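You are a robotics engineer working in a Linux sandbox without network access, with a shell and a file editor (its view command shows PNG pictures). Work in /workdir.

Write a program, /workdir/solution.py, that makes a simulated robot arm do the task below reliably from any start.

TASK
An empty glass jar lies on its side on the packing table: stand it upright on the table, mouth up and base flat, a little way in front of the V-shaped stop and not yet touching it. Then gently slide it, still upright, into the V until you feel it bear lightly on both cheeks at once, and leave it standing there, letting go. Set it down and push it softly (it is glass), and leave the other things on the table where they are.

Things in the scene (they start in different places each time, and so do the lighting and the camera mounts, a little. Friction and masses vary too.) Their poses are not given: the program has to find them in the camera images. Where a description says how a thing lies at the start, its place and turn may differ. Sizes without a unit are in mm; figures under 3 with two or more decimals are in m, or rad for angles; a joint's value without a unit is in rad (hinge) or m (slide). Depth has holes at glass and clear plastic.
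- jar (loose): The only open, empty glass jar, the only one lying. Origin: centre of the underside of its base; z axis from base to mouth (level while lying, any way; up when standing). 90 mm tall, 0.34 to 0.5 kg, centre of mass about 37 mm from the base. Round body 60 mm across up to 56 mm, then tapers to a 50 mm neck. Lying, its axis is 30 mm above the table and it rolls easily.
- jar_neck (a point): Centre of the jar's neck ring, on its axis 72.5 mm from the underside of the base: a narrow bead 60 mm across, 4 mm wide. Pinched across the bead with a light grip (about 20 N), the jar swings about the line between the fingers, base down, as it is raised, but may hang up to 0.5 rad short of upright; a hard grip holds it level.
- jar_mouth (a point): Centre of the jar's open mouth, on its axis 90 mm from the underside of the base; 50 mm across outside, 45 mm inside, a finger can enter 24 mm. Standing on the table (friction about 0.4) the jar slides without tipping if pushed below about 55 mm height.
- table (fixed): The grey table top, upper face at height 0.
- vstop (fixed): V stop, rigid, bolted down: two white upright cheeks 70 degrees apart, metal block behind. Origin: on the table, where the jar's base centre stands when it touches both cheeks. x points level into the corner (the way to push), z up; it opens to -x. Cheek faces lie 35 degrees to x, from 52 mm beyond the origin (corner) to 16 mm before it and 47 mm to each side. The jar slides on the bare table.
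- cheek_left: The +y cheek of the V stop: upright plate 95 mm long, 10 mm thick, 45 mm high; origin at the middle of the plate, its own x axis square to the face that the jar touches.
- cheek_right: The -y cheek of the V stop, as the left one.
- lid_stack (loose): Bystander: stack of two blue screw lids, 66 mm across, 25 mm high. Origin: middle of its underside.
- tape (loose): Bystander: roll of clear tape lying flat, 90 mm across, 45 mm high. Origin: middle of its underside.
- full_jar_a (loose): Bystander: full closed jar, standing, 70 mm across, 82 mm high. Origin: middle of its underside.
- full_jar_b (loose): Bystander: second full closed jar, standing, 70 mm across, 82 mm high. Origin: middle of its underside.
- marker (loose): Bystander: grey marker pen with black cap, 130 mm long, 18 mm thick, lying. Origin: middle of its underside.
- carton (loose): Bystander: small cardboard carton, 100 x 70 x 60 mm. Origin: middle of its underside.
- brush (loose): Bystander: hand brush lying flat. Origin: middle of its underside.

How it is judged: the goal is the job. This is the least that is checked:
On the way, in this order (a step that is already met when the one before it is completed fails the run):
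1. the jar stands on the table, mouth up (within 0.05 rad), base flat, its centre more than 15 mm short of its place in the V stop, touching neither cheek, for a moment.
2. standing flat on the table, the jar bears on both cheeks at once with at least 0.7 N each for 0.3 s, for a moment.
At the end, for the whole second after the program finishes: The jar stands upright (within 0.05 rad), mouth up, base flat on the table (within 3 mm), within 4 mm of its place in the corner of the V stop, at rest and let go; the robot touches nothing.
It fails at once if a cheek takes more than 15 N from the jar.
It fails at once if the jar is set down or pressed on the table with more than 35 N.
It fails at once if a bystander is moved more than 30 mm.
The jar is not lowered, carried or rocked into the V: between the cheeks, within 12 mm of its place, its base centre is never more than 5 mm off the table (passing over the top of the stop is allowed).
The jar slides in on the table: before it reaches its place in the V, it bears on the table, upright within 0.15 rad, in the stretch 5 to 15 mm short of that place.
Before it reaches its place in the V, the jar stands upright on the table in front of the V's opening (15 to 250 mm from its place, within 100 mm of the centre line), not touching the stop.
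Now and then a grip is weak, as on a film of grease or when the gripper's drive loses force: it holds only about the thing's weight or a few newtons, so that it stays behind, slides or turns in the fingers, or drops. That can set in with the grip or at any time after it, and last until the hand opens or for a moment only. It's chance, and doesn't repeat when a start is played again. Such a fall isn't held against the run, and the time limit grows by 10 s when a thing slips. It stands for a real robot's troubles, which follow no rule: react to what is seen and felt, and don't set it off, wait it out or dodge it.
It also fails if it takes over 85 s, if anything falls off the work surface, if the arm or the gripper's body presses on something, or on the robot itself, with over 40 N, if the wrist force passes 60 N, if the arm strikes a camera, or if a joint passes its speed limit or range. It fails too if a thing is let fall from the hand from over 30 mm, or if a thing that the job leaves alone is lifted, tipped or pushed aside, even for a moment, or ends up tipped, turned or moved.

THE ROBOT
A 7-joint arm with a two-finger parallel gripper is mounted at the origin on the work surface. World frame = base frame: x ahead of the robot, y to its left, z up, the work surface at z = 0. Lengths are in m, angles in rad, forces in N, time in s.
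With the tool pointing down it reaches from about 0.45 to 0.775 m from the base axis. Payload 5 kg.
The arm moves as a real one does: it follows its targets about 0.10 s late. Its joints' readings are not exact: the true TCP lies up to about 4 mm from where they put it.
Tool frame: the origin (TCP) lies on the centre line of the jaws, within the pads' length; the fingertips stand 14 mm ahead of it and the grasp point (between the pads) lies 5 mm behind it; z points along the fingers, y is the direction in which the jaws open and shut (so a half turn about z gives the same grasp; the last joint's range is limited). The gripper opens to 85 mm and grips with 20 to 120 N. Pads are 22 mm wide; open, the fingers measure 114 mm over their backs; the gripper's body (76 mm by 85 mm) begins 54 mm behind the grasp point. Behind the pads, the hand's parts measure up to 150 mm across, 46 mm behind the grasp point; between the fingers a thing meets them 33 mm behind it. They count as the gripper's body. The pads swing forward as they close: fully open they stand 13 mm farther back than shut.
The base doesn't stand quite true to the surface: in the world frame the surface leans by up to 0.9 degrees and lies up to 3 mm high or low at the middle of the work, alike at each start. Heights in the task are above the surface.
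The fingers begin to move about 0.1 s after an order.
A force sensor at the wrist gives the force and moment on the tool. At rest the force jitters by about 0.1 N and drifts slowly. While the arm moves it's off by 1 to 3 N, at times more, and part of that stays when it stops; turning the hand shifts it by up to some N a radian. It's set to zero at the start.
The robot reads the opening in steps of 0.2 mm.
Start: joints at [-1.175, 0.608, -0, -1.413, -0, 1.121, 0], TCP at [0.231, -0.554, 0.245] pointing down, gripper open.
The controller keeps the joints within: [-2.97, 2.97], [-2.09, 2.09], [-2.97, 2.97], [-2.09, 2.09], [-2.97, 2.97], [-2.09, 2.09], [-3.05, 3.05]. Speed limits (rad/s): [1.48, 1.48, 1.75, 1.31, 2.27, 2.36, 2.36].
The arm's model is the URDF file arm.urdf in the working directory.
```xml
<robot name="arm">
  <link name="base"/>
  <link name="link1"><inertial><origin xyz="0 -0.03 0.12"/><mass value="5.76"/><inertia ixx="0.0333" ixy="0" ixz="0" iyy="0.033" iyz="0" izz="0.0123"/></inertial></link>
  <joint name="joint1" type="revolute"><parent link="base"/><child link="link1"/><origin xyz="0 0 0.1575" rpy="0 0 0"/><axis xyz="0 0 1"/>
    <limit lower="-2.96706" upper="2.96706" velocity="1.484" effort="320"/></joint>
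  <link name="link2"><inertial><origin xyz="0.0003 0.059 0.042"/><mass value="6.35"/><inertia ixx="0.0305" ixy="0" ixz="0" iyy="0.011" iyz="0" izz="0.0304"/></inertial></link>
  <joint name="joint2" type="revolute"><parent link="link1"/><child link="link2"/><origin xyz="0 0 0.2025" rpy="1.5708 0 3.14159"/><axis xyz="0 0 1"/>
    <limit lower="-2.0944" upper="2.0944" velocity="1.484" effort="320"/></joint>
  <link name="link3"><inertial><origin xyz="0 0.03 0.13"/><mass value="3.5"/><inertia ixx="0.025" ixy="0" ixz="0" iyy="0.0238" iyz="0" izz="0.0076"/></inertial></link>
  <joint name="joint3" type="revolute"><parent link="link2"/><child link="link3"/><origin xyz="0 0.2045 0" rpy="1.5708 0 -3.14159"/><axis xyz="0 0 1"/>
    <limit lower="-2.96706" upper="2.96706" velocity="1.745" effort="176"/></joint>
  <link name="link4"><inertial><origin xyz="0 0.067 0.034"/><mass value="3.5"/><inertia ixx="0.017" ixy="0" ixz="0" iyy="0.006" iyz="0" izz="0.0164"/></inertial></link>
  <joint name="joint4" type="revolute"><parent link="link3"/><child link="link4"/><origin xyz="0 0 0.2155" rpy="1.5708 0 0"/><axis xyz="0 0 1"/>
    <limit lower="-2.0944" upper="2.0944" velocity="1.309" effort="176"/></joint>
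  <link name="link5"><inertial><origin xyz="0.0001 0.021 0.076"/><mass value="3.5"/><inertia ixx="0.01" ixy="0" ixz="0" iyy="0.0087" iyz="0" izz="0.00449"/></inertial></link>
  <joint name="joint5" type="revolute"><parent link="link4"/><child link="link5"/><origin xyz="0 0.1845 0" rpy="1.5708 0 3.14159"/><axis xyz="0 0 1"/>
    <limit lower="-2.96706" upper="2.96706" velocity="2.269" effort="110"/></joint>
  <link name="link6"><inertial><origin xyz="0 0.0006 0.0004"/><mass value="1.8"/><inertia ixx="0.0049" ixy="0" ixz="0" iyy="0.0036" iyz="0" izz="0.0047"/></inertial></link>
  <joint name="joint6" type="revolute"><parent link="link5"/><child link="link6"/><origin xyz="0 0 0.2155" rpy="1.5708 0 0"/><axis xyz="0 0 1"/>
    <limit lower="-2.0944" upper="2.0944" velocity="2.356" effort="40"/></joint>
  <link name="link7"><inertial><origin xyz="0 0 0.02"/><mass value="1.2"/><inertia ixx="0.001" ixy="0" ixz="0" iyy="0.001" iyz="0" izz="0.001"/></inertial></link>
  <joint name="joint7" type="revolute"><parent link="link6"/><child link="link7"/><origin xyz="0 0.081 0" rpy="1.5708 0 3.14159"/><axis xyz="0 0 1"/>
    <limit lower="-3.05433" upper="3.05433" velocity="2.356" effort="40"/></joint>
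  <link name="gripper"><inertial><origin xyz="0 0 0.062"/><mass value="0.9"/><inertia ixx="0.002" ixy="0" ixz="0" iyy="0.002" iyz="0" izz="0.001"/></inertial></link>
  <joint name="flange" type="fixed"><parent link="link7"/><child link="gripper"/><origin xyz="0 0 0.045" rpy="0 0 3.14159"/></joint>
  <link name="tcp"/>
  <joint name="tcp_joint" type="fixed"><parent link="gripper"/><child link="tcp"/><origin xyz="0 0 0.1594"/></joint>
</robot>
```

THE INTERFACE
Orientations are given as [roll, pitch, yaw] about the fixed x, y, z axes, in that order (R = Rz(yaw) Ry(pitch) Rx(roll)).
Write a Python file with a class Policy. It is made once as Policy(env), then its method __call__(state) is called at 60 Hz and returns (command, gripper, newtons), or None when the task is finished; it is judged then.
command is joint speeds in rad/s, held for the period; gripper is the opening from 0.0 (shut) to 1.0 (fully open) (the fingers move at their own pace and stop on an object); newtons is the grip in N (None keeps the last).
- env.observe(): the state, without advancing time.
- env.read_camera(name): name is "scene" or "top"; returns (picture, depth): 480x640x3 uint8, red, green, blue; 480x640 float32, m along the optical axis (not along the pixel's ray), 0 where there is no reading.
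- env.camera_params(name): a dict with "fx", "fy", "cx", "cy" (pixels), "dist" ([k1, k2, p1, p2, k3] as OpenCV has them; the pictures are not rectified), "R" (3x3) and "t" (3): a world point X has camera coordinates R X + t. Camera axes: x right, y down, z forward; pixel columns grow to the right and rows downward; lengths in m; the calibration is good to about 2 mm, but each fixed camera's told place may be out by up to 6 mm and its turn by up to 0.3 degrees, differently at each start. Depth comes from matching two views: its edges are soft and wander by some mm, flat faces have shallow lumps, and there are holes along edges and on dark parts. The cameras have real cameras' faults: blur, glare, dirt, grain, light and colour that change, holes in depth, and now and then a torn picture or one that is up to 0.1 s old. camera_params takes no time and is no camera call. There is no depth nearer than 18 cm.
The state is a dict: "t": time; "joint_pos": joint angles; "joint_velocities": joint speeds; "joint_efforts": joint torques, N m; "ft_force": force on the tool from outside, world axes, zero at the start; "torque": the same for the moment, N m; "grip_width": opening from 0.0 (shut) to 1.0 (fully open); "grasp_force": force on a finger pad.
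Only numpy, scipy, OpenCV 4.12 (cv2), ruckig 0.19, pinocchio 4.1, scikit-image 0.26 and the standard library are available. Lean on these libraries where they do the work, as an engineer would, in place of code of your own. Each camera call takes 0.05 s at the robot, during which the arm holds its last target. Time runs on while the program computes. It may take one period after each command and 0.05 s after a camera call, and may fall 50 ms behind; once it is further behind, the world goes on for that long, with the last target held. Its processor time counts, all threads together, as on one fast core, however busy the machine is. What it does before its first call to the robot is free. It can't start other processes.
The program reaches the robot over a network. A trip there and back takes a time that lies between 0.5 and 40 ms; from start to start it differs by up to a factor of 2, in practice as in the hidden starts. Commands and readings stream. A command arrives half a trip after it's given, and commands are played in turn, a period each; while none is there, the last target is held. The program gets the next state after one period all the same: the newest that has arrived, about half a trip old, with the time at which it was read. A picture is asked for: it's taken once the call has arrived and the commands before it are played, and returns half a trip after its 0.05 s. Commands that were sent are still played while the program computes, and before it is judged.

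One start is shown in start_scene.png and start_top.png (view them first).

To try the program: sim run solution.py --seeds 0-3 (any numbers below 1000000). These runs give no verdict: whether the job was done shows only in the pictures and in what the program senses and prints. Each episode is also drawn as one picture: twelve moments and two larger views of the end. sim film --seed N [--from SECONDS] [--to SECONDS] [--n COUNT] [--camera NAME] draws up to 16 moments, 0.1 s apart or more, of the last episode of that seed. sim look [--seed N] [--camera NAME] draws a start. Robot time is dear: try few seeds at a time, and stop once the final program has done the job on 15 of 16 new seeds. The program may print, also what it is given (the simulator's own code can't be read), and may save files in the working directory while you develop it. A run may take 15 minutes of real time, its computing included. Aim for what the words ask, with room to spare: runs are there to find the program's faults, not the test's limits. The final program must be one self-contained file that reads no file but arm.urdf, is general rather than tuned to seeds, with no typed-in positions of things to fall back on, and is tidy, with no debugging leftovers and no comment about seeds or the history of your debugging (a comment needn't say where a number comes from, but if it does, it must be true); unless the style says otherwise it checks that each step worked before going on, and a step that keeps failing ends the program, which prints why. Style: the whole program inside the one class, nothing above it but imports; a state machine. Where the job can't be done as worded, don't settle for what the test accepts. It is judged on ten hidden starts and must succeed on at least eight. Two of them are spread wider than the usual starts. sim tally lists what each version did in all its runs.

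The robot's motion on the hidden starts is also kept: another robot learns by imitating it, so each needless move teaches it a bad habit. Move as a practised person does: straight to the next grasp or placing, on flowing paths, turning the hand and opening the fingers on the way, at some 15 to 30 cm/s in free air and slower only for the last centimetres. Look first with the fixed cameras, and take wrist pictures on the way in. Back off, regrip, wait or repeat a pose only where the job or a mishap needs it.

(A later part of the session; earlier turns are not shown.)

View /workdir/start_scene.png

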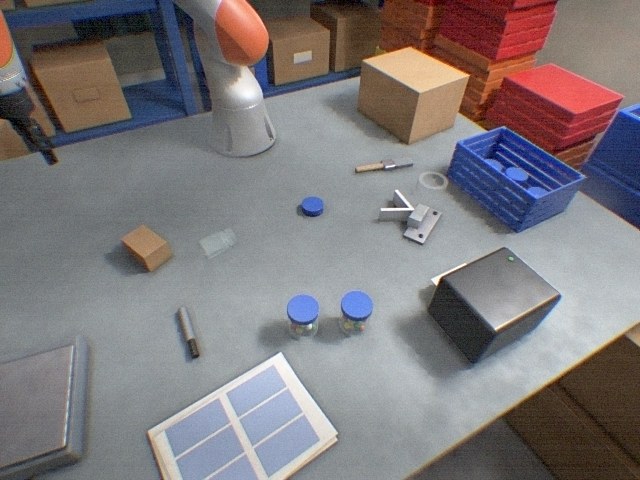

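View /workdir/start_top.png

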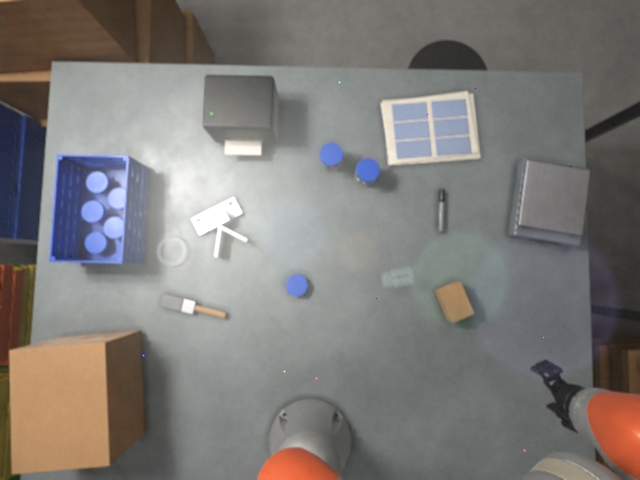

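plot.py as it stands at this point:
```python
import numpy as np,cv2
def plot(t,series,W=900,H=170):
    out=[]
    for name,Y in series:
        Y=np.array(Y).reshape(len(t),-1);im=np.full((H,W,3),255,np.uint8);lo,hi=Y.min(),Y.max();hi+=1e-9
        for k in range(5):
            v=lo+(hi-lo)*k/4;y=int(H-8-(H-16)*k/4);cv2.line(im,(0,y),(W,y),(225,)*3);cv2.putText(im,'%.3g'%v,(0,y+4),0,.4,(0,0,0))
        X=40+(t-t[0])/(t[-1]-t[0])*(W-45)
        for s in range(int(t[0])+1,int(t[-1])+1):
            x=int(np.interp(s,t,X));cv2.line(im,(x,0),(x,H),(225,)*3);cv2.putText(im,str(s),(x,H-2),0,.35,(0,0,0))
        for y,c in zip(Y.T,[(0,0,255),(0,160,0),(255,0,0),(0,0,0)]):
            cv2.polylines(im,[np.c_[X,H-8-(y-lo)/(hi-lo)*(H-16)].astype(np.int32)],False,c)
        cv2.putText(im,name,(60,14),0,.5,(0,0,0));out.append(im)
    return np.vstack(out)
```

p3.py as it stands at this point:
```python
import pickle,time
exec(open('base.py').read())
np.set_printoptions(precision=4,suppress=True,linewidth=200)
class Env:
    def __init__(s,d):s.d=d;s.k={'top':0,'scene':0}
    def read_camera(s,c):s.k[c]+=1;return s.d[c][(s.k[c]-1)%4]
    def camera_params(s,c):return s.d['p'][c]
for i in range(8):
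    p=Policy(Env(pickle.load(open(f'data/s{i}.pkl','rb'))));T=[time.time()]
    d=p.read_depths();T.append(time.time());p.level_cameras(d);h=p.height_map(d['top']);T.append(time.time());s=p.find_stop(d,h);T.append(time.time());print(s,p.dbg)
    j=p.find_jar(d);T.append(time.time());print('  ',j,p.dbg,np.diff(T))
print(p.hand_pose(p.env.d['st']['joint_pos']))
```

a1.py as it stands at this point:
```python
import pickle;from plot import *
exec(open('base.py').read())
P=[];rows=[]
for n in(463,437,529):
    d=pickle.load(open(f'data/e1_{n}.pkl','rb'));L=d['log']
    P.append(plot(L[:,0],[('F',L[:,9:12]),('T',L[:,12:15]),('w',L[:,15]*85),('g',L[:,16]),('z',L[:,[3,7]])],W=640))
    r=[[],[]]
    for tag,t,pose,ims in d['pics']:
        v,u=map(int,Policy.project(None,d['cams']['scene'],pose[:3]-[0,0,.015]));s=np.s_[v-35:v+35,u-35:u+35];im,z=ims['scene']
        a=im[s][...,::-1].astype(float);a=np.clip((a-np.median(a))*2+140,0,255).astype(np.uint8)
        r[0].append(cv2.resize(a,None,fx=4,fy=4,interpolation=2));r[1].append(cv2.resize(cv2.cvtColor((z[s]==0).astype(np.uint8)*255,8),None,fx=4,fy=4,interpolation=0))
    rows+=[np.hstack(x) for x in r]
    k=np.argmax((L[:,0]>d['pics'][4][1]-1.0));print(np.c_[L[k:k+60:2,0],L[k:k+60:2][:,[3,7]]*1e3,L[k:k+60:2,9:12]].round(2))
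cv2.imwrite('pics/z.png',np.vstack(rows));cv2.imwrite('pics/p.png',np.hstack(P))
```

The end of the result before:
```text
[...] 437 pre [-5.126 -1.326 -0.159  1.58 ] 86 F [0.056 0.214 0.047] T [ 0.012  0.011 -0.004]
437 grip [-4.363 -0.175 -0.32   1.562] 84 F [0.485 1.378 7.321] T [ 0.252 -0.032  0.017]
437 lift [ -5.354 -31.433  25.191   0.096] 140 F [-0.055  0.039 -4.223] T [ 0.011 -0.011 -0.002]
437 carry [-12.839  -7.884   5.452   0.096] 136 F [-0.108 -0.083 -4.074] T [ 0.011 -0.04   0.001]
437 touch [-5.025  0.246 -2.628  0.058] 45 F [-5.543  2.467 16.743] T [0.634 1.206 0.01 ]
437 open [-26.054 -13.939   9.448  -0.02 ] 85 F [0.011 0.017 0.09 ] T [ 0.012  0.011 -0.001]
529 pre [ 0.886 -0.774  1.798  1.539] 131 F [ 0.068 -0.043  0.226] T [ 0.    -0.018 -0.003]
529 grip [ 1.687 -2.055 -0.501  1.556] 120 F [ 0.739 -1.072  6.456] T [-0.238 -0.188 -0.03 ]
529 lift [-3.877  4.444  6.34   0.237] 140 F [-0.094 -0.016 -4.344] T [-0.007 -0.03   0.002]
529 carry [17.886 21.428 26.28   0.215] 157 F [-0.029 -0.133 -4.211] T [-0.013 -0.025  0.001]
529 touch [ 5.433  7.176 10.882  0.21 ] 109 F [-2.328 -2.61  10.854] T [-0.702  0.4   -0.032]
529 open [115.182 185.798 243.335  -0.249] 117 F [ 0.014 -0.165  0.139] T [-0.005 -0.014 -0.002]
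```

```bash
cd /workdir; cat > solution.py <<'E'
import cv2
import numpy as np
import pinocchio as pin
import ruckig
from scipy import ndimage
from scipy.optimize import least_squares
from scipy.spatial.transform import Rotation
from skimage.measure import find_contours


class Policy:
    """Stands a lying glass jar up and slides it into a V stop.

    The jar is pinched lightly across its neck bead, so that it swings base down as it is
    raised. It is set down in front of the stop, rolled flat onto its base by feel, and slid
    in, still held, until the wrist feels both cheeks.

    look -> reach -> pinch -> carry -> touch_down -> stand -> slide -> release -> check
    A step that goes wrong leads to let_go, and from there back to look.

    Each state is a generator that yields once per control period and returns the next state.
    Places are in the table frame (z is the height above the surface). The hand always points
    down, so its pose is [x, y, z, yaw]; its jaws open square to the heading yaw.
    """

    DT = 1 / 60
    CAMERAS = ("top", "scene")
    UP = np.array([0.0, 0.0, 1.0])
    MAX_MISHAPS = 5

    JAR_RADIUS = 0.030
    JAR_MIDDLE = 0.045
    BEAD = 0.0725
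    JAR_PROFILE_MM = ((0, 30), (56, 30), (66, 25), (70.5, 25), (70.5, 30), (74.5, 30), (74.5, 25), (90, 25))
    HANG = np.hypot(BEAD, JAR_RADIUS)   # from the bead to the rim of the base
    CHEEK_HEIGHT = 0.045

    MAP_ORIGIN = np.array([0.10, -0.65])
    MAP_SHAPE = (212, 325)
    MAP_CELL = 0.004

    GRIP_FORCE = 20.0
    PINCH_DEPTH = 0.002                 # the TCP goes this far below the centre of the bead
    PINCH_SHIFT = 0.002                 # and this far towards the mouth, clear of the jar's body
    STAND_OFF = 0.050                   # the jar is stood this far short of its place
    TRAVEL_SPEED = 0.27
    TOUCH_SPEED = 0.007
    STAND_FORCE = 7.0                   # on the table, while the jar is rolled flat
    SLIDE_FORCE = 5.0                   # on the table, while it slides
    PUSH_FORCE = 7.5                    # into the V, table friction included

    def __init__(self, env):
        cv2.setNumThreads(1)
        self.env = env
        self.model = pin.buildModelFromUrdf("arm.urdf")
        self.data = self.model.createData()
        self.tcp = self.model.getFrameId("tcp")
        self.jar_field = self.make_jar_field()
        self.stop_templates = self.make_stop_templates()

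        self.state = env.observe()
        self.q = np.array(self.state["joint_pos"], float)   # the joint target
        self.target = self.home = None                      # hand poses
        self.velocity = np.zeros(4)
        self.opening = 1.0
        self.table = pin.SE3.Identity()
        self.cameras = {}
        self.heights = None
        self.stop = None            # [x, y, yaw]
        self.jar = None             # (middle, axis from base to mouth)
        self.jar_side = 1.0         # +1 if the mouth pointed along the hand's heading, -1 if against
        self.tare = np.zeros(3)     # wrist force with the jar hanging free
        self.mishaps = 0
        self.phase = self.survey
        self.steps = self.phase()

    def __call__(self, state):
        self.state = state
        while self.phase is not None:
            try:
                next(self.steps)
                return self.joint_speeds(), self.opening, self.GRIP_FORCE
            except StopIteration as finished:
                self.phase = finished.value
                if self.phase is not None:
                    self.steps = self.phase()
        return None

    # ------------------------------------------------------------------ states

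    def survey(self):
        """Measure the table, the stop and the heights of things, then find the jar."""
        for _ in range(4):
            depths = self.read_depths()
            self.level_cameras(depths)
            self.target = self.hand_pose(self.q)
            self.home = self.target.copy()
            self.heights = self.height_map(depths["top"])
            self.stop = self.find_stop(depths)
            self.jar = self.find_jar(depths, align_cameras=True)
            if self.stop is not None and self.jar is not None:
                self.mark_other_glass(depths["top"])
                return self.reach
            yield
        return self.give_up("the V stop was not found" if self.stop is None else "the jar was not found")

    def look(self):
        """Find the jar again after a mishap, once it has come to rest."""
        misses, before = 0, None
        for _ in range(20):
            self.jar = self.find_jar(self.read_depths())
            if self.jar is None:
                misses += 1
                if misses == 2:
                    yield from self.follow(self.plan_hop(self.home, self.hand_floor))
                elif misses == 6:
                    break
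            elif before is not None and np.linalg.norm(self.jar[0] - before[0]) < 0.002:
                return self.reach
            before = self.jar
            yield from self.wait(0.15)
        return self.give_up("the jar was not found at rest")

    def reach(self):
        middle, axis = self.jar
        bead = middle + (self.BEAD - self.JAR_MIDDLE) * axis
        if self.is_standing(axis):
            yaw = self.nearest_yaw(self.stop[2] + np.pi / 2, bead)
        else:
            bead = bead + self.PINCH_SHIFT * axis
            yaw = self.nearest_yaw(np.arctan2(axis[1], axis[0]), bead)
            self.jar_side = np.sign(axis @ self.heading(yaw))
        goal = np.r_[bead - self.PINCH_DEPTH * self.UP, yaw]
        if not self.within_reach(goal):
            return self.give_up("the jar is out of reach")
        self.opening = 1.0
        tare = self.force()
        if not (yield from self.follow(self.plan_hop(goal, self.hand_floor),
                                       lambda: np.linalg.norm(self.force() - tare) < 12)):
            return self.mishap("the hand met something on its way to the jar")
        return self.pinch

    def pinch(self):
        self.opening = 0.0
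        free, held = [], 0
        for tick in range(75):
            if tick < 10:
                free.append(self.force())
            held = held + 1 if self.holding() and self.state["grasp_force"] > 0.5 * self.GRIP_FORCE else 0
            if held >= 4:
                break
            yield
        else:
            return self.mishap("the fingers did not close firmly on the bead")
        middle, axis = self.jar
        along, across = self.in_stop_frame(middle)
        if self.is_standing(axis) and -0.12 < along < 0.02 and abs(across) < 0.012 + 0.4 * max(-along, 0):
            self.tare = np.mean(free[5:], axis=0) - 4.1 * self.UP    # the middle of the jar's range of weights
            return self.slide
        return self.carry

    def carry(self):
        """Raise the neck, so that the jar swings base down, and take it to the front of the stop."""
        place = np.r_[self.stop[:2], self.HANG + 0.009] - self.STAND_OFF * self.heading(self.stop[2])
        yaw = self.nearest_yaw(self.stop[2] + np.pi / 2, place)
        if not self.is_standing(self.jar[1]):
            place += 0.012 * self.jar_side * self.heading(yaw)      # the base trails the neck
        path = self.plan_hop(np.r_[place, yaw], self.jar_floor, rise_speed=0.12, end_speed=self.TOUCH_SPEED)
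        tare = self.force()
        if not (yield from self.follow(path, lambda: self.holding() and np.linalg.norm(self.force() - tare) < 25)):
            return self.mishap("the jar slipped or caught on something while it was carried")
        return self.touch_down

    def touch_down(self):
        forces = []
        while self.holding() and self.target[2] > self.JAR_RADIUS - 0.008:
            forces.append(self.force())
            if len(forces) > 12:
                self.tare = np.median(forces[-30:-3], axis=0)
                if self.load()[2] > 1.8:
                    if self.target[2] > self.BEAD - 0.010:
                        return self.stand
                    return self.mishap("the jar did not swing base down")
            yield from self.drive(-self.TOUCH_SPEED * self.UP)
        return self.mishap("the jar slipped before it met the table")

    def stand(self):
        """Roll the jar flat about the rim of its base.

        Tilted, the jar is a strut from the rim to the fingers, and the force on the hand runs along
        it. Moving square to that force follows the arc about the rim. The strut helps the move more
        and more, until the base lands and the help turns into resistance.
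        """
        yield from self.press_down(0.3)
        way = -self.jar_side * self.heading(self.target[3])
        if self.lean(way) < -0.2:
            way = -way
        start, lean, most = self.target.copy(), self.lean(way), 0.0
        while self.holding() and self.target[2] > start[2] - 0.010 and np.linalg.norm(self.target[:2] - start[:2]) < 0.045:
            lean += 0.3 * (self.lean(way) - lean)
            most = max(most, lean)
            if lean < (0.0 if most > 0.15 else -0.25):
                yield from self.press_down(0.3, yielding=True)
                return self.slide
            speed = np.interp(most, [0.1, 0.3], [0.016, 0.007])
            sink = speed * (lean + 0.05) - self.press_speed(self.STAND_FORCE)
            yield from self.drive(speed * way - sink * self.UP)
        return self.mishap("the jar did not come flat onto its base")

    def slide(self):
        """Push the jar along the table into the V, giving way sideways to whichever cheek it meets."""
        ahead, left = self.heading(self.stop[2]), self.heading(self.stop[2] + np.pi / 2)
        height, seated = self.target[2], []
        for tick in range(int(15 / self.DT)):
            along, across = self.in_stop_frame(self.target[:3] - self.PINCH_SHIFT * self.jar_side * self.heading(self.target[3]))
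            push, side, support = -self.load() @ ahead, self.load() @ left, self.load()[2]
            if not self.holding() or abs(self.target[2] - height) > 0.005:
                return self.mishap("the jar slipped while it was pushed")
            if along > 0.015 or abs(across) > 0.06 or push > 2 * self.PUSH_FORCE:
                return self.mishap("the jar did not meet the stop as expected")

            bearing = push > self.PUSH_FORCE - 1.5 and abs(side) < 1.0 and support > 2.0 and along > -0.012
            seated = seated + [self.target[:2]] if bearing else []
            if len(seated) > 36 and np.linalg.norm(seated[-1] - seated[-36]) < 0.0004:
                return self.release

            room = max(-along - 0.012, 0.0)
            rush = min(2.5 * room, 0.035, 0.1 * tick * self.DT) * np.clip((self.PUSH_FORCE - push) / 3, 0, 1)
            forward = 0.0007 * (self.PUSH_FORCE - push) + rush
            sideways = 0.0008 * side + rush * np.clip(-across / (room + 0.003), -0.6, 0.6)
            yield from self.drive(forward * ahead + sideways * left + self.press_speed(self.SLIDE_FORCE) * self.UP)
        return self.mishap("the jar did not come to bear on both cheeks")

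    def release(self):
        if not (yield from self.open_and_rise(0.08)):
            return self.give_up("the fingers did not open")
        return self.check

    def check(self):
        for _ in range(3):
            if self.jar_seen_in_stop():
                print("done: the jar stands in the V stop")
                return None
            yield from self.wait(0.1)
        return self.mishap("the jar is not seen standing in the stop")

    def let_go(self):
        yield from self.brake()
        if not (yield from self.open_and_rise(max(0.22 - self.target[2], 0.0))):
            return self.give_up("the fingers did not open")
        return self.look

    def mishap(self, what):
        self.mishaps += 1
        if self.mishaps > self.MAX_MISHAPS:
            return self.give_up(what + ", and too many tries have failed")
        print(f"{self.state['t']:.1f} s: {what}; trying again")
        return self.let_go

    @staticmethod
    def give_up(why):
        print("giving up:", why)

    # ------------------------------------------------------------------ feel

    def force(self):
        return self.table.rotation.T @ self.state["ft_force"]

    def load(self):
        """Force of the table and the stop on the held jar."""
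        return self.force() - self.tare

    def lean(self, way):
        load = self.load()
        return load @ way / max(load[2], 3.0)

    def holding(self):
        return 0.053 < 0.085 * self.state["grip_width"] < 0.064

    def press_speed(self, newtons):
        """Upward speed that brings the load on the table to the given force."""
        return 0.00025 * (self.load()[2] - newtons)

    def press_down(self, seconds, yielding=False):
        for _ in range(int(seconds / self.DT)):
            sideways = 0.0008 * self.load() * [1, 1, 0] * yielding
            yield from self.drive(sideways + self.press_speed(self.STAND_FORCE) * self.UP)

    # ------------------------------------------------------------------ motion

    @staticmethod
    def heading(yaw):
        return np.array([np.cos(yaw), np.sin(yaw), 0.0])

    @staticmethod
    def is_standing(axis):
        return axis[2] > 0.5

    def in_stop_frame(self, point):
        return Rotation.from_euler("z", self.stop[2]).as_matrix()[:2, :2].T @ (point[:2] - self.stop[:2])

    def hand_pose(self, q):
        pin.framesForwardKinematics(self.model, self.data, q)
        pose = self.table.actInv(self.data.oMf[self.tcp])
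        return np.r_[pose.translation, np.arctan2(pose.rotation[1, 0], pose.rotation[0, 0])]

    def nearest_yaw(self, yaw, place):
        """Of the yaws that give the same grasp at a place, the one with the least turning."""
        swing = np.arctan2(place[1], place[0]) - np.arctan2(self.target[1], self.target[0])
        turns = (yaw - self.target[3]) % np.pi + np.pi * np.arange(-2, 2)
        turns = turns[abs(self.q[6] + swing - turns) < 2.9]
        return self.target[3] + turns[np.argmin(abs(turns - swing / 2))]

    @staticmethod
    def within_reach(pose):
        return 0.38 < np.hypot(*pose[:2]) < 0.80

    def joint_speeds(self):
        """Inverse kinematics for the hand's target, with the elbow kept up (joint 3 still)."""
        goal = self.table * pin.SE3(pin.rpy.rpyToMatrix(np.pi, 0, self.target[3]), self.target[:3])
        weights = np.array([1, 1, 1, 0.1, 0.1, 0.1])
        limit = self.model.upperPositionLimit - 0.03
        q = self.q.copy()
        free = np.arange(7) != 2
        for _ in range(3):
            jacobian = pin.computeFrameJacobian(self.model, self.data, q, self.tcp, pin.LOCAL_WORLD_ALIGNED)
            pose = pin.updateFramePlacement(self.model, self.data, self.tcp)
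            error = weights * np.r_[goal.translation - pose.translation, pin.log3(goal.rotation @ pose.rotation.T)]
            jacobian = weights[:, None] * jacobian * free
            q = q + np.linalg.solve(jacobian.T @ jacobian + 1e-5 * np.eye(7), jacobian.T @ error)
            free &= abs(q) <= limit
            q = np.clip(q, -limit, limit)
        speeds = (q - self.q) / self.DT
        speeds /= max(1.0, np.max(abs(speeds) / (0.8 * self.model.velocityLimit)))
        self.q = self.q + speeds * self.DT
        return speeds

    def stroke(self, length, speed, accel=0.7, end_speed=0.0):
        """Share of a jerk-limited move that is done after each period, from 0 to 1."""
        if length < 1e-4:
            return np.array([0.0, 1.0])
        request = ruckig.InputParameter(1)
        request.target_position, request.target_velocity = [length], [end_speed]
        request.max_velocity, request.max_acceleration, request.max_jerk = [speed], [accel], [5 * accel]
        trajectory = ruckig.Trajectory(1)
        ruckig.Ruckig(1).calculate(request, trajectory)
        times = np.linspace(0, trajectory.duration, int(trajectory.duration / self.DT) + 2)
        return np.clip([trajectory.at_time(t)[0][0] / length for t in times], 0, 1)

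    def plan_hop(self, goal, floor_at, rise_speed=0.2, end_speed=0.0):
        """Hand poses of a rise, a sweep about the base and a descent, overlapped as far as floor_at allows."""
        start = self.target
        polar = [np.array([np.hypot(*p[:2]), np.arctan2(p[1], p[0]), p[3]]) for p in (start, goal)]
        change = polar[1] - polar[0]
        length = max(np.hypot(change[0], change[1] * (polar[0][0] + polar[1][0]) / 2), 0.2 * abs(change[2] - change[1]))
        share = self.stroke(length, self.TRAVEL_SPEED)
        radius, bearing, yaw = (polar[0] + share[:, None] * change).T
        sweep = np.c_[radius * np.cos(bearing), radius * np.sin(bearing), yaw]

        floor = floor_at(sweep[:, :2])
        floor[np.minimum(share, 1 - share) * length < 0.006] = 0
        top = max(start[2], goal[2] + 0.003, floor.max() + 0.003)
        rise = start[2] + (top - start[2]) * self.stroke(top - start[2], rise_speed)
        fall = top - (top - goal[2]) * self.stroke(top - goal[2], 0.2, 0.4, end_speed)
        ticks = np.arange(len(sweep))
        sweep_from = max(0, np.max(np.searchsorted(rise, floor) - ticks))
        fall_from = max(len(rise), sweep_from + np.max(ticks + 1 - np.searchsorted(-fall, -floor)))

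        ticks = np.arange(fall_from + len(fall))
        z = rise.take(ticks, mode="clip") + fall.take(ticks - fall_from, mode="clip") - top
        return np.insert(sweep.take(ticks - sweep_from, axis=0, mode="clip"), 2, z, axis=1)

    def tallest_near(self, places, radius):
        size = 2 * int(radius / self.MAP_CELL) + 1
        grown = cv2.dilate(self.heights, cv2.getStructuringElement(cv2.MORPH_ELLIPSE, (size, size)))
        return ndimage.map_coordinates(grown, ((places - self.MAP_ORIGIN) / self.MAP_CELL).T, order=0).astype(float)

    def hand_floor(self, places):
        """Lowest safe TCP height for the empty hand, which must clear the jar too."""
        lying = self.jar is not None and not self.is_standing(self.jar[1])
        return np.maximum(self.tallest_near(places, 0.08), 0.06 if lying else 0.09) + 0.03

    def jar_floor(self, places):
        """Lowest safe TCP height with the jar hanging from the fingers."""
        return self.tallest_near(places, 0.05) + self.HANG + 0.012

    def follow(self, path, all_well=lambda: True):
        for pose in path:
            if not all_well():
                return False
            self.velocity = (pose - self.target) / self.DT
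            self.target = pose
            yield
        return True

    def drive(self, velocity):
        self.velocity = np.r_[velocity, 0.0]
        self.target = self.target + self.velocity * self.DT
        yield

    def brake(self):
        ticks = int(np.linalg.norm(self.velocity[:3]) / 1.5 / self.DT) + 1
        shares = np.cumsum(np.linspace(1, 0, ticks + 1)[1:])
        yield from self.follow(self.target + shares[:, None] * self.velocity * self.DT)

    def wait(self, seconds):
        for _ in range(int(seconds / self.DT)):
            yield

    def open_and_rise(self, rise):
        self.opening = 1.0
        for _ in range(90):
            if self.state["grip_width"] > 0.8:
                return (yield from self.follow(self.target + self.stroke(rise, 0.2)[:, None] * [0, 0, rise, 0]))
            yield
        return False

    # ------------------------------------------------------------------ cameras

    def read_depths(self):
        """Median of three depth pictures from each camera, which removes speckle and a torn picture."""
        frames = [[self.env.read_camera(name)[1] for name in self.CAMERAS] for _ in range(3)]
        return {name: np.maximum(np.minimum(a, b), np.minimum(np.maximum(a, b), c))
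                for name, a, b, c in zip(self.CAMERAS, *frames)}

    @staticmethod
    def rays(camera, rows, cols):
        local = np.stack([(cols - camera["cx"]) / camera["fx"], (rows - camera["cy"]) / camera["fy"],
                          np.ones(np.shape(rows))], axis=-1)
        return local @ camera["R"]

    @staticmethod
    def project(camera, points):
        x, y, z = ((points - camera["centre"]) @ camera["R"].T).T
        return y / z * camera["fy"] + camera["cy"], x / z * camera["fx"] + camera["cx"]

    def cloud(self, camera, depth, step=1):
        rows, cols = step * np.array(np.nonzero(depth[::step, ::step]))
        return camera["centre"] + self.rays(camera, rows, cols) * depth[rows, cols, None]

    def level_cameras(self, depths):
        """Set the table frame from the planes that the cameras see, and square each camera to it."""
        middle = np.array([0.55, 0.0, 0.0])
        told, planes = {}, {}
        for name in self.CAMERAS:
            camera = dict(self.env.camera_params(name))
            camera["centre"] = -camera["R"].T @ camera["t"]
            points = self.cloud(camera, depths[name], step=4) - middle
            points = points[(abs(points) < [0.35, 0.5, 0.03]).all(axis=1)]
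            design = np.c_[points[:, :2], np.ones(len(points))]
            flat = np.ones(len(points), bool)
            for tolerance in (0.010, 0.005, 0.004, 0.003):
                plane = np.linalg.lstsq(design[flat], points[flat, 2], rcond=None)[0]
                flat = abs(design @ plane - points[:, 2]) < tolerance
            told[name], planes[name] = camera, plane

        slope_x, slope_y, height = np.mean(list(planes.values()), axis=0)
        tilt = Rotation.from_rotvec([slope_y, -slope_x, 0]).as_matrix()
        height = np.clip(height, -0.003, 0.003)     # the surface is known to lie within 3 mm of z = 0
        self.table = pin.SE3(tilt, middle + height * self.UP - tilt @ middle)
        for name, camera in told.items():
            slope_x, slope_y, height = planes[name]
            tilt = Rotation.from_rotvec([slope_y, -slope_x, 0]).as_matrix()
            centre = self.table.actInv(camera["centre"])
            centre[2] = tilt[:, 2] @ (camera["centre"] - middle - height * self.UP)
            self.cameras[name] = dict(camera, R=camera["R"] @ tilt, centre=centre)

    def raise_map(self, heights, points):
        cells = np.round((points[:, :2] - self.MAP_ORIGIN) / self.MAP_CELL).astype(int)
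        inside = ((cells >= 0) & (cells < self.MAP_SHAPE)).all(axis=1)
        np.maximum.at(heights, tuple(cells[inside].T), points[inside, 2].astype(np.float32))

    def height_map(self, depth):
        """Heights of the things on the table; the arm, which is higher, is left out."""
        points = self.cloud(self.cameras["top"], depth)
        heights = np.zeros(self.MAP_SHAPE, np.float32)
        self.raise_map(heights, points[points[:, 2] < 0.2])
        return cv2.medianBlur(heights, 3)

    def mark_other_glass(self, depth):
        """Enter clear bystanders, which have no depth, in the height map."""
        camera, height = self.cameras["top"], 0.045
        rays = self.rays(camera, *np.nonzero(self.glass_mask(depth)))
        points = camera["centre"] + rays * (height - camera["centre"][2]) / rays[:, 2:]
        self.raise_map(self.heights, points[np.linalg.norm(points - self.jar[0], axis=1) > 0.07])

    # ------------------------------------------------------------------ the V stop

    @staticmethod
    def stop_distances(x, y):
        """Signed distances to the cheeks and to the block behind them, in the stop's frame."""
        sin, cos = np.sin(np.radians(35)), np.cos(np.radians(35))
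        behind_face = (x - 0.052) * sin + abs(y) * cos
        from_corner = (0.052 - x) * cos + abs(y) * sin
        cheek = np.maximum(abs(behind_face - 0.005) - 0.005, abs(from_corner - 0.0355) - 0.0475)
        block = np.maximum(abs(x - 0.085) - 0.018, abs(y) - 0.035)
        return cheek, block

    def make_stop_templates(self):
        """Outlines of the stop at all turns, centred 40 mm beyond its origin."""
        x, y = np.mgrid[-22:23, -22:23] * self.MAP_CELL
        templates = []
        for yaw in np.radians(np.arange(-180, 180, 10)):
            cos, sin = np.cos(yaw), np.sin(yaw)
            solid = np.minimum(*self.stop_distances(cos * x + sin * y + 0.04, cos * y - sin * x)) < 0.001
            templates.append((yaw, cv2.GaussianBlur(solid.astype(np.float32), (0, 0), 1.0)))
        return templates

    def find_stop(self, depths):
        """Match the stop's outline in the height map, then fit it to each camera's points."""
        at_cheek_height = np.clip((self.heights - 0.015) / 0.025, 0, 1) * (self.heights < 0.058)
        image = cv2.GaussianBlur(at_cheek_height.astype(np.float32), (0, 0), 1.0)
        least, guess = 0.6, None
        for yaw, template in self.stop_templates:
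            errors = cv2.matchTemplate(image, template, cv2.TM_SQDIFF) / np.sum(template ** 2)
            error, _, (col, row), _ = cv2.minMaxLoc(errors)
            if error < least:
                centre = self.MAP_ORIGIN + (np.array([row, col]) + len(template) // 2) * self.MAP_CELL
                least, guess = error, np.r_[centre - 0.04 * self.heading(yaw)[:2], yaw]
        if guess is None:
            return None

        def misfit(pose, points):
            local = (points - pose[:2]) @ Rotation.from_euler("z", pose[2]).as_matrix()[:2, :2]
            cheek, block = self.stop_distances(*local.T)
            return np.minimum(cheek + 0.005, np.maximum(block, 0) + 0.003)

        poses = []
        for name in self.CAMERAS:
            points = self.cloud(self.cameras[name], depths[name])
            points = points[abs(points[:, 2] - self.CHEEK_HEIGHT) < 0.011, :2]
            points = points[misfit(guess, points) < 0.025]
            if len(points) > 200:
                poses.append(least_squares(misfit, guess, args=(points,), x_scale=[0.001, 0.001, 0.03],
                                           loss="cauchy", f_scale=0.004).x)
        return np.mean(poses, axis=0) if poses else None

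    # ------------------------------------------------------------------ the jar

    def make_jar_field(self):
        """Signed distance (mm) to the jar's profile, 4 cells per mm, with the jar's middle at the centre."""
        side = np.array(self.JAR_PROFILE_MM, float) - [1000 * self.JAR_MIDDLE, 0]
        solid = np.zeros((800, 800), np.uint8)
        cv2.fillPoly(solid, [np.round((np.vstack([side, side[::-1] * [1, -1]]) + 100) * 4).astype(np.int32)], 1)
        return (ndimage.distance_transform_edt(1 - solid) - ndimage.distance_transform_edt(solid)) / 4

    @staticmethod
    def glass_mask(depth):
        """Holes in the depth, less the speckle and the thin ones along edges."""
        holes = cv2.medianBlur((depth == 0).astype(np.uint8), 3)
        return cv2.morphologyEx(holes, cv2.MORPH_OPEN, cv2.getStructuringElement(cv2.MORPH_ELLIPSE, (3, 3)))

    def glass_outlines(self, camera, depth):
        """(rough place, rays through the outline) of each jar-sized hole in the depth."""
        holes = cv2.morphologyEx(self.glass_mask(depth), cv2.MORPH_CLOSE, np.ones((3, 3), np.uint8))
        _, labels, boxes, centroids = cv2.connectedComponentsWithStats(holes, connectivity=4)
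        outlines = []
        for label in np.nonzero(boxes[1:, 4] > 150)[0] + 1:
            col, row, width, height, area = boxes[label]
            ray = self.rays(camera, *centroids[label, ::-1])
            distance = (self.JAR_RADIUS - camera["centre"][2]) / ray[2]
            place = camera["centre"] + distance * ray
            if not (0.002 < area * (distance / camera["fx"]) ** 2 < 0.009 and place[0] > 0.1 and 0.3 < np.hypot(*place[:2]) < 0.9):
                continue
            blob = np.pad(labels[row:row + height, col:col + width] == label, 1)
            edge = np.vstack(find_contours(blob, 0.5))[::2] + [row - 1, col - 1]
            rays = self.rays(camera, *edge.T)
            outlines.append((place, rays / np.linalg.norm(rays, axis=1, keepdims=True)))
        return outlines

    def ray_gaps(self, camera, rays, middle, axis):
        """By how many mm each unit ray passes the jar: zero on its outline, negative through it."""
        offset = middle - camera["centre"]
        ranges = np.linalg.norm(offset) + np.linspace(-0.055, 0.055, 38)
        samples = 1000 * (rays[:, None] * ranges[:, None] - offset)
        along = samples @ axis
        radial = np.sqrt(np.maximum((samples ** 2).sum(axis=-1) - along ** 2, 0))
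        return ndimage.map_coordinates(self.jar_field, [(radial + 100) * 4, (along + 100) * 4],
                                       order=1, mode="nearest").min(axis=1)

    def fit_jar(self, camera, place, rays):
        """(cost, middle, axis) of the lying or standing jar that best explains an outline."""
        def lying(x):
            return np.r_[x[:2], self.JAR_RADIUS], self.heading(x[2])

        def standing(x):
            return np.r_[x[:2], self.JAR_MIDDLE], self.UP

        def gaps(x, posture):
            return self.ray_gaps(camera, rays, *posture(x))

        misses = {yaw: abs(gaps(np.r_[place[:2], yaw], lying)).mean() for yaw in np.radians(np.arange(0, 180, 15))}
        yaw = min(misses, key=misses.get)
        sight = place - camera["centre"]
        upright_place = place + sight * (self.JAR_MIDDLE - self.JAR_RADIUS) / sight[2]
        fits = []
        for posture, guess in ((lying, np.r_[place[:2], yaw]), (lying, np.r_[place[:2], yaw + np.pi]),
                               (standing, upright_place[:2])):
            fit = least_squares(gaps, guess, args=(posture,), x_scale=[0.001, 0.001, 0.03][:len(guess)],
                                loss="soft_l1", max_nfev=8, ftol=1e-3)
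            fits.append((fit.cost / len(rays), *posture(fit.x)))
        return min(fits, key=lambda fit: fit[0])

    def find_jar(self, depths, align_cameras=False):
        """(middle, axis) of the jar from the hole that it leaves in the depth, or None."""
        fits = {}
        for name, camera in self.cameras.items():
            found = [self.fit_jar(camera, *outline) for outline in self.glass_outlines(camera, depths[name])]
            if found:
                fits[name] = min(found, key=lambda fit: fit[0])
        self.dbg = fits
        if not fits:
            return None
        cost, middle, axis = min(fits.values(), key=lambda fit: fit[0])
        if cost > 1.0:
            return None
        agreeing = {name: fit for name, fit in fits.items()
                    if np.linalg.norm(fit[1] - middle) < 0.02 and fit[2] @ axis > 0.95 and fit[0] < 1.2}
        middle = np.mean([fit[1] for fit in agreeing.values()], axis=0)
        axis = np.sum([fit[2] for fit in agreeing.values()], axis=0)
        if align_cameras:
            for name, fit in agreeing.items():
                self.cameras[name]["centre"] += middle - fit[1]
        return middle, axis / np.linalg.norm(axis)

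    def jar_seen_in_stop(self):
        """Whether the scene camera sees glass where the jar's top should stand above the cheeks."""
        x, y, z = np.mgrid[-0.012:0.013:0.006, -0.012:0.013:0.006, 0.06:0.085:0.006].reshape(3, -1)
        rows, cols = self.project(self.cameras["scene"], np.c_[x + self.stop[0], y + self.stop[1], z])
        holes = self.env.read_camera("scene")[1] == 0
        self.dbg = ndimage.map_coordinates(holes, [rows, cols], order=0).mean()
        return self.dbg > 0.75
E
cat > p3.py <<'E'
import pickle,time
exec(open('solution.py').read())
np.set_printoptions(precision=4,suppress=True,linewidth=200)
class Env:
    def __init__(s,d):s.d=d;s.k={'top':0,'scene':0}
    def read_camera(s,c):s.k[c]+=1;return s.d[c][(s.k[c]-1)%4]
    def camera_params(s,c):return s.d['p'][c]
    def observe(s):return s.d['st']
from plot import plot
P=[]
for i in range(8):
    e=Env(pickle.load(open(f'data/s{i}.pkl','rb')));p=Policy(e);T=time.time();st=dict(e.observe());p(st)
    print(p.stop,p.jar,[round(f[0],2) for f in p.dbg.values()],time.time()-T)
    L=[]
    while p.phase!=p.touch_down:
        if p.opening==0: st.update(grip_width=.69,grasp_force=20)
        v=p(st)[0];L.append(np.r_[p.target,v,p.hand_pose(p.q)-p.target])
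    L=np.array(L);t=np.arange(len(L))/60;print(abs(L[:,11:14]).max(),p.q)
    if i<4:P.append(plot(t,[('z',L[:,2]),('v',np.gradient(L[:,:3],axis=0)*60),('qd',L[:,[4,5,7,10]])],W=480))
cv2.imwrite('pics/p.png',np.hstack(P))
E
OMP_NUM_THREADS=1 python3 p3.py
```

View /workdir/pics/p.png

```text
[ 0.5613  0.2737 -0.0802] (array([ 0.4632, -0.2628,  0.03  ]), array([ 0.7866, -0.6175,  0.    ])) [np.float64(0.36), np.float64(0.31)] 0.9824681282043457
1.0707323916392397e-11 [ 0.4809  0.7664  0.     -1.6016 -0.0022  0.7611  2.1335]
[0.4939 0.2218 0.1756] (array([ 0.4374, -0.1856,  0.03  ]), array([0.2301, 0.9732, 0.    ])) [np.float64(0.36), np.float64(0.52)] 0.9479191303253174
1.0106665504494572e-11 [ 0.4708  0.6519  0.     -1.8589 -0.0014  0.6154  1.8672]
[ 0.6567  0.1821 -0.0412] (array([ 0.5291, -0.2914,  0.03  ]), array([-0.7626, -0.6469,  0.    ])) [np.float64(0.3), np.float64(0.34)] 0.9873108863830566
1.1508349828659448e-11 [ 0.2764  0.8577  0.     -1.4118  0.0007  0.8552 -1.2536]
[ 0.6208  0.1123 -0.0596] (array([ 0.5196, -0.228 ,  0.03  ]), array([-0.1591, -0.9873,  0.    ])) [np.float64(0.35), np.float64(0.38)] 0.9604964256286621
1.0554224161296588e-11 [ 0.1811  0.7784 -0.     -1.5913 -0.0043  0.7572  1.8146]
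[ 0.6629  0.0509 -0.1121] (array([ 0.4884, -0.2996,  0.03  ]), array([-0.1819,  0.9833,  0.    ])) [np.float64(0.32), np.float64(0.28)] 0.7617175579071045
1.1659784249218319e-11 [ 0.1101  0.8443  0.     -1.4505  0.0015  0.8342  1.792 ]
[ 0.5967  0.1313 -0.8617] (array([ 0.5233, -0.138 ,  0.03  ]), array([ 0.3554, -0.9347,  0.    ])) [np.float64(0.35), np.float64(0.3)] 0.9768290519714355
9.601652806168204e-12 [ 0.2845  0.7754  0.     -1.5938 -0.0033  0.7593  2.7194]
[0.5192 0.2199 0.2361] (array([ 0.5076, -0.1933,  0.03  ]), array([ 0.4432, -0.8964,  0.    ])) [np.float64(0.28), np.float64(0.27)] 0.6667523384094238
9.812595180846984e-12 [ 0.3978  0.6713  0.     -1.8079 -0.0099  0.6481  1.7403]
[0.6095 0.2077 0.5608] (array([ 0.571 , -0.1379,  0.03  ]), array([-0.5156,  0.8568,  0.    ])) [np.float64(0.33), np.float64(0.24)] 0.7330417633056641
9.555467528343797e-12 [ 0.3304  0.7939  0.     -1.5457 -0.0037  0.7872  1.3429]
```

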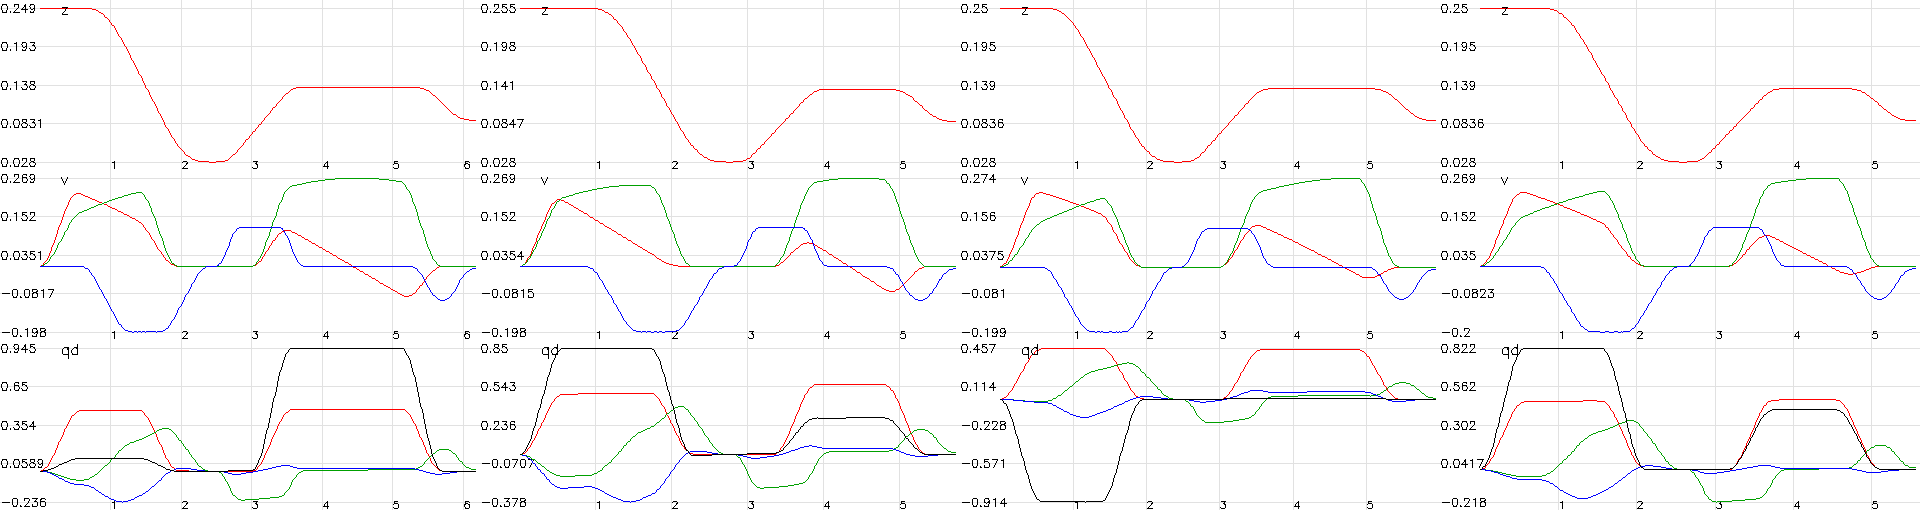

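```bash
cd /workdir; python3 - <<'E'
s=open('solution.py').read()
s=s.replace("""        self.table = pin.SE3.Identity()
""","""        self.table = pin.SE3.Identity()
        self.skew = np.zeros(3)     # the hand's lean against the table at the start, eased out on the way
""")
s=s.replace("""            self.home = self.target.copy()
""","""            self.home = self.target.copy()
            self.skew = np.cross(self.table.rotation[:, 2], -self.data.oMf[self.tcp].rotation[:, 2])
""")
s=s.replace("""        weights = np.array([1, 1, 1, 0.1, 0.1, 0.1])
""","""        goal.rotation = pin.exp3(self.skew) @ goal.rotation
        self.skew = 0.96 * self.skew
        weights = np.array([1, 1, 1, 0.1, 0.1, 0.1])
""")
open('solution.py','w').write(s)
E
cat > dev_.py <<'E'


import pickle, os
class Policy(Policy):
    PROBE=False; DROP=None
    def __call__(self, st):
        if not hasattr(self,'log'): self.log=[];self.ph=[];self.first=None;self.pics=[]
        r=super().__call__(st)
        if self.first is None: self.first=self.jar
        n=self.phase.__name__ if self.phase else 'end'
        if not self.ph or self.ph[-1][0]!=n: self.ph.append((n,round(st['t'],2),len(self.log)))
        self.log.append(np.r_[st['t'],self.target,self.hand_pose(st['joint_pos']),self.force(),st['torque'],st['grip_width'],st['grasp_force'],self.tare])
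        if r is None:
            key='%d_%d'%(self.stop[0]*1e3,self.stop[1]*1e3)
            print(key,' '.join('%s %.1f'%p[:2] for p in self.ph),'seen',self.dbg if isinstance(self.dbg,float) else '')
            pickle.dump(dict(log=np.array(self.log),ph=self.ph,cams=self.cameras,jar=self.first,stop=self.stop,side=self.jar_side,pics=self.pics),open('/workdir/data/r_%s.pkl'%key,'wb'))
        elif self.DROP: r=self.DROP(r)
        return r
    def read_depths(self):
        d=super().read_depths()
        if hasattr(self,'pics'): self.pics.append(('look',d))
        return d
    def check(self):
        r=yield from super().check()
        self.pics.append(('end',{c:self.env.read_camera(c) for c in self.CAMERAS}))
        return self.probe if r is None and self.PROBE else r
    def probe(self):
        m,a=self.first;self.opening=.69
        yield from self.follow(self.plan_hop(np.r_[(m+.03*a)[:2],.022,self.target[3]],self.hand_floor));yield from self.wait(.3);f=self.force()
        while self.force()[2]-f[2]<2 and self.target[2]>-.005: yield from self.drive(-.006*self.UP)
        print('tip touches at tcp z %.1f'%(self.hand_pose(self.state['joint_pos'])[2]*1e3),'width',self.state['grip_width']*85)
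        yield from self.wait(.1)
E
(cat solution.py dev_.py; echo "Policy.PROBE=True") > dev.py; sim run dev.py --seeds 0-2
cat > a3.py <<'E'
import pickle,sys;from plot import *
P=[]
for k in sys.argv[1:]:
    d=pickle.load(open(f'data/r_{k}.pkl','rb'));L=d['log'];names=[p[0] for p in d['ph']]
    a=[p[2] for p in d['ph'] if p[0]=='touch_down'][0];b=([p[2] for p in d['ph'] if p[0]=='release']+[len(L)])[0]+30
    M=L[a:b];y=d['stop'][2];R=np.array([[np.cos(y),-np.sin(y),0],[np.sin(y),np.cos(y),0],[0,0,1]])
    F=(M[:,9:12]-M[-1,17:20])@R;X=(M[:,5:8]-[*d['stop'][:2],0])@R*1e3
    P.append(plot(M[:,0],[('F '+k,F),('x',X[:,0]),('y',X[:,1]),('z',X[:,2]),('T',M[:,12:15]@R),('w',M[:,15]*85)],W=640,H=190))
cv2.imwrite('pics/p.png',np.hstack(P))
E
```

```text
seed 0: ran (28.24 s, 0.17 s of it while the program computed)
  peaks (forces smoothed over 0.04 s; joint_speed as a share of its limit): {'wrist_N': 25.58, 'joint_speed': 0.4}
  printed:
    done: the jar stands in the V stop
    tip touches at tcp z 7.8 width 58.657962529274
    561_273 reach 0.0 pinch 3.0 carry 3.3 touch_down 7.0 stand 8.3 slide 9.3 release 19.5 probe 20.7 end 26.9 seen 1.0
seed 1: ran (23.57 s, 0.18 s of it while the program computed)
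  peaks (forces smoothed over 0.04 s; joint_speed as a share of its limit): {'wrist_N': 30.3, 'joint_speed': 0.38}
  printed:
    done: the jar stands in the V stop
    tip touches at tcp z 12.7 width 58.657962529274
    493_221 reach 0.0 pinch 3.3 carry 3.7 touch_down 6.6 stand 8.2 slide 9.8 release 16.3 probe 17.5 end 22.3 seen 0.96
seed 2: ran (25.29 s, 0.25 s of it while the program computed)
  peaks (forces smoothed over 0.04 s; joint_speed as a share of its limit): {'wrist_N': 19.85, 'joint_speed': 0.39}
  printed:
    done: the jar stands in the V stop
    tip touches at tcp z 8.5 width 58.657962529274
    656_182 reach 0.0 pinch 3.0 carry 3.4 touch_down 6.8 stand 8.7 slide 10.1 release 16.9 probe 18.0 end 24.0 seen 0.992
seed 0 drawn, picture: /workdir/pics/film_14_0.png
seed 1 drawn, picture: /workdir/pics/film_14_1.png
seed 2 drawn, picture: /workdir/pics/film_14_2.png
3 run
```

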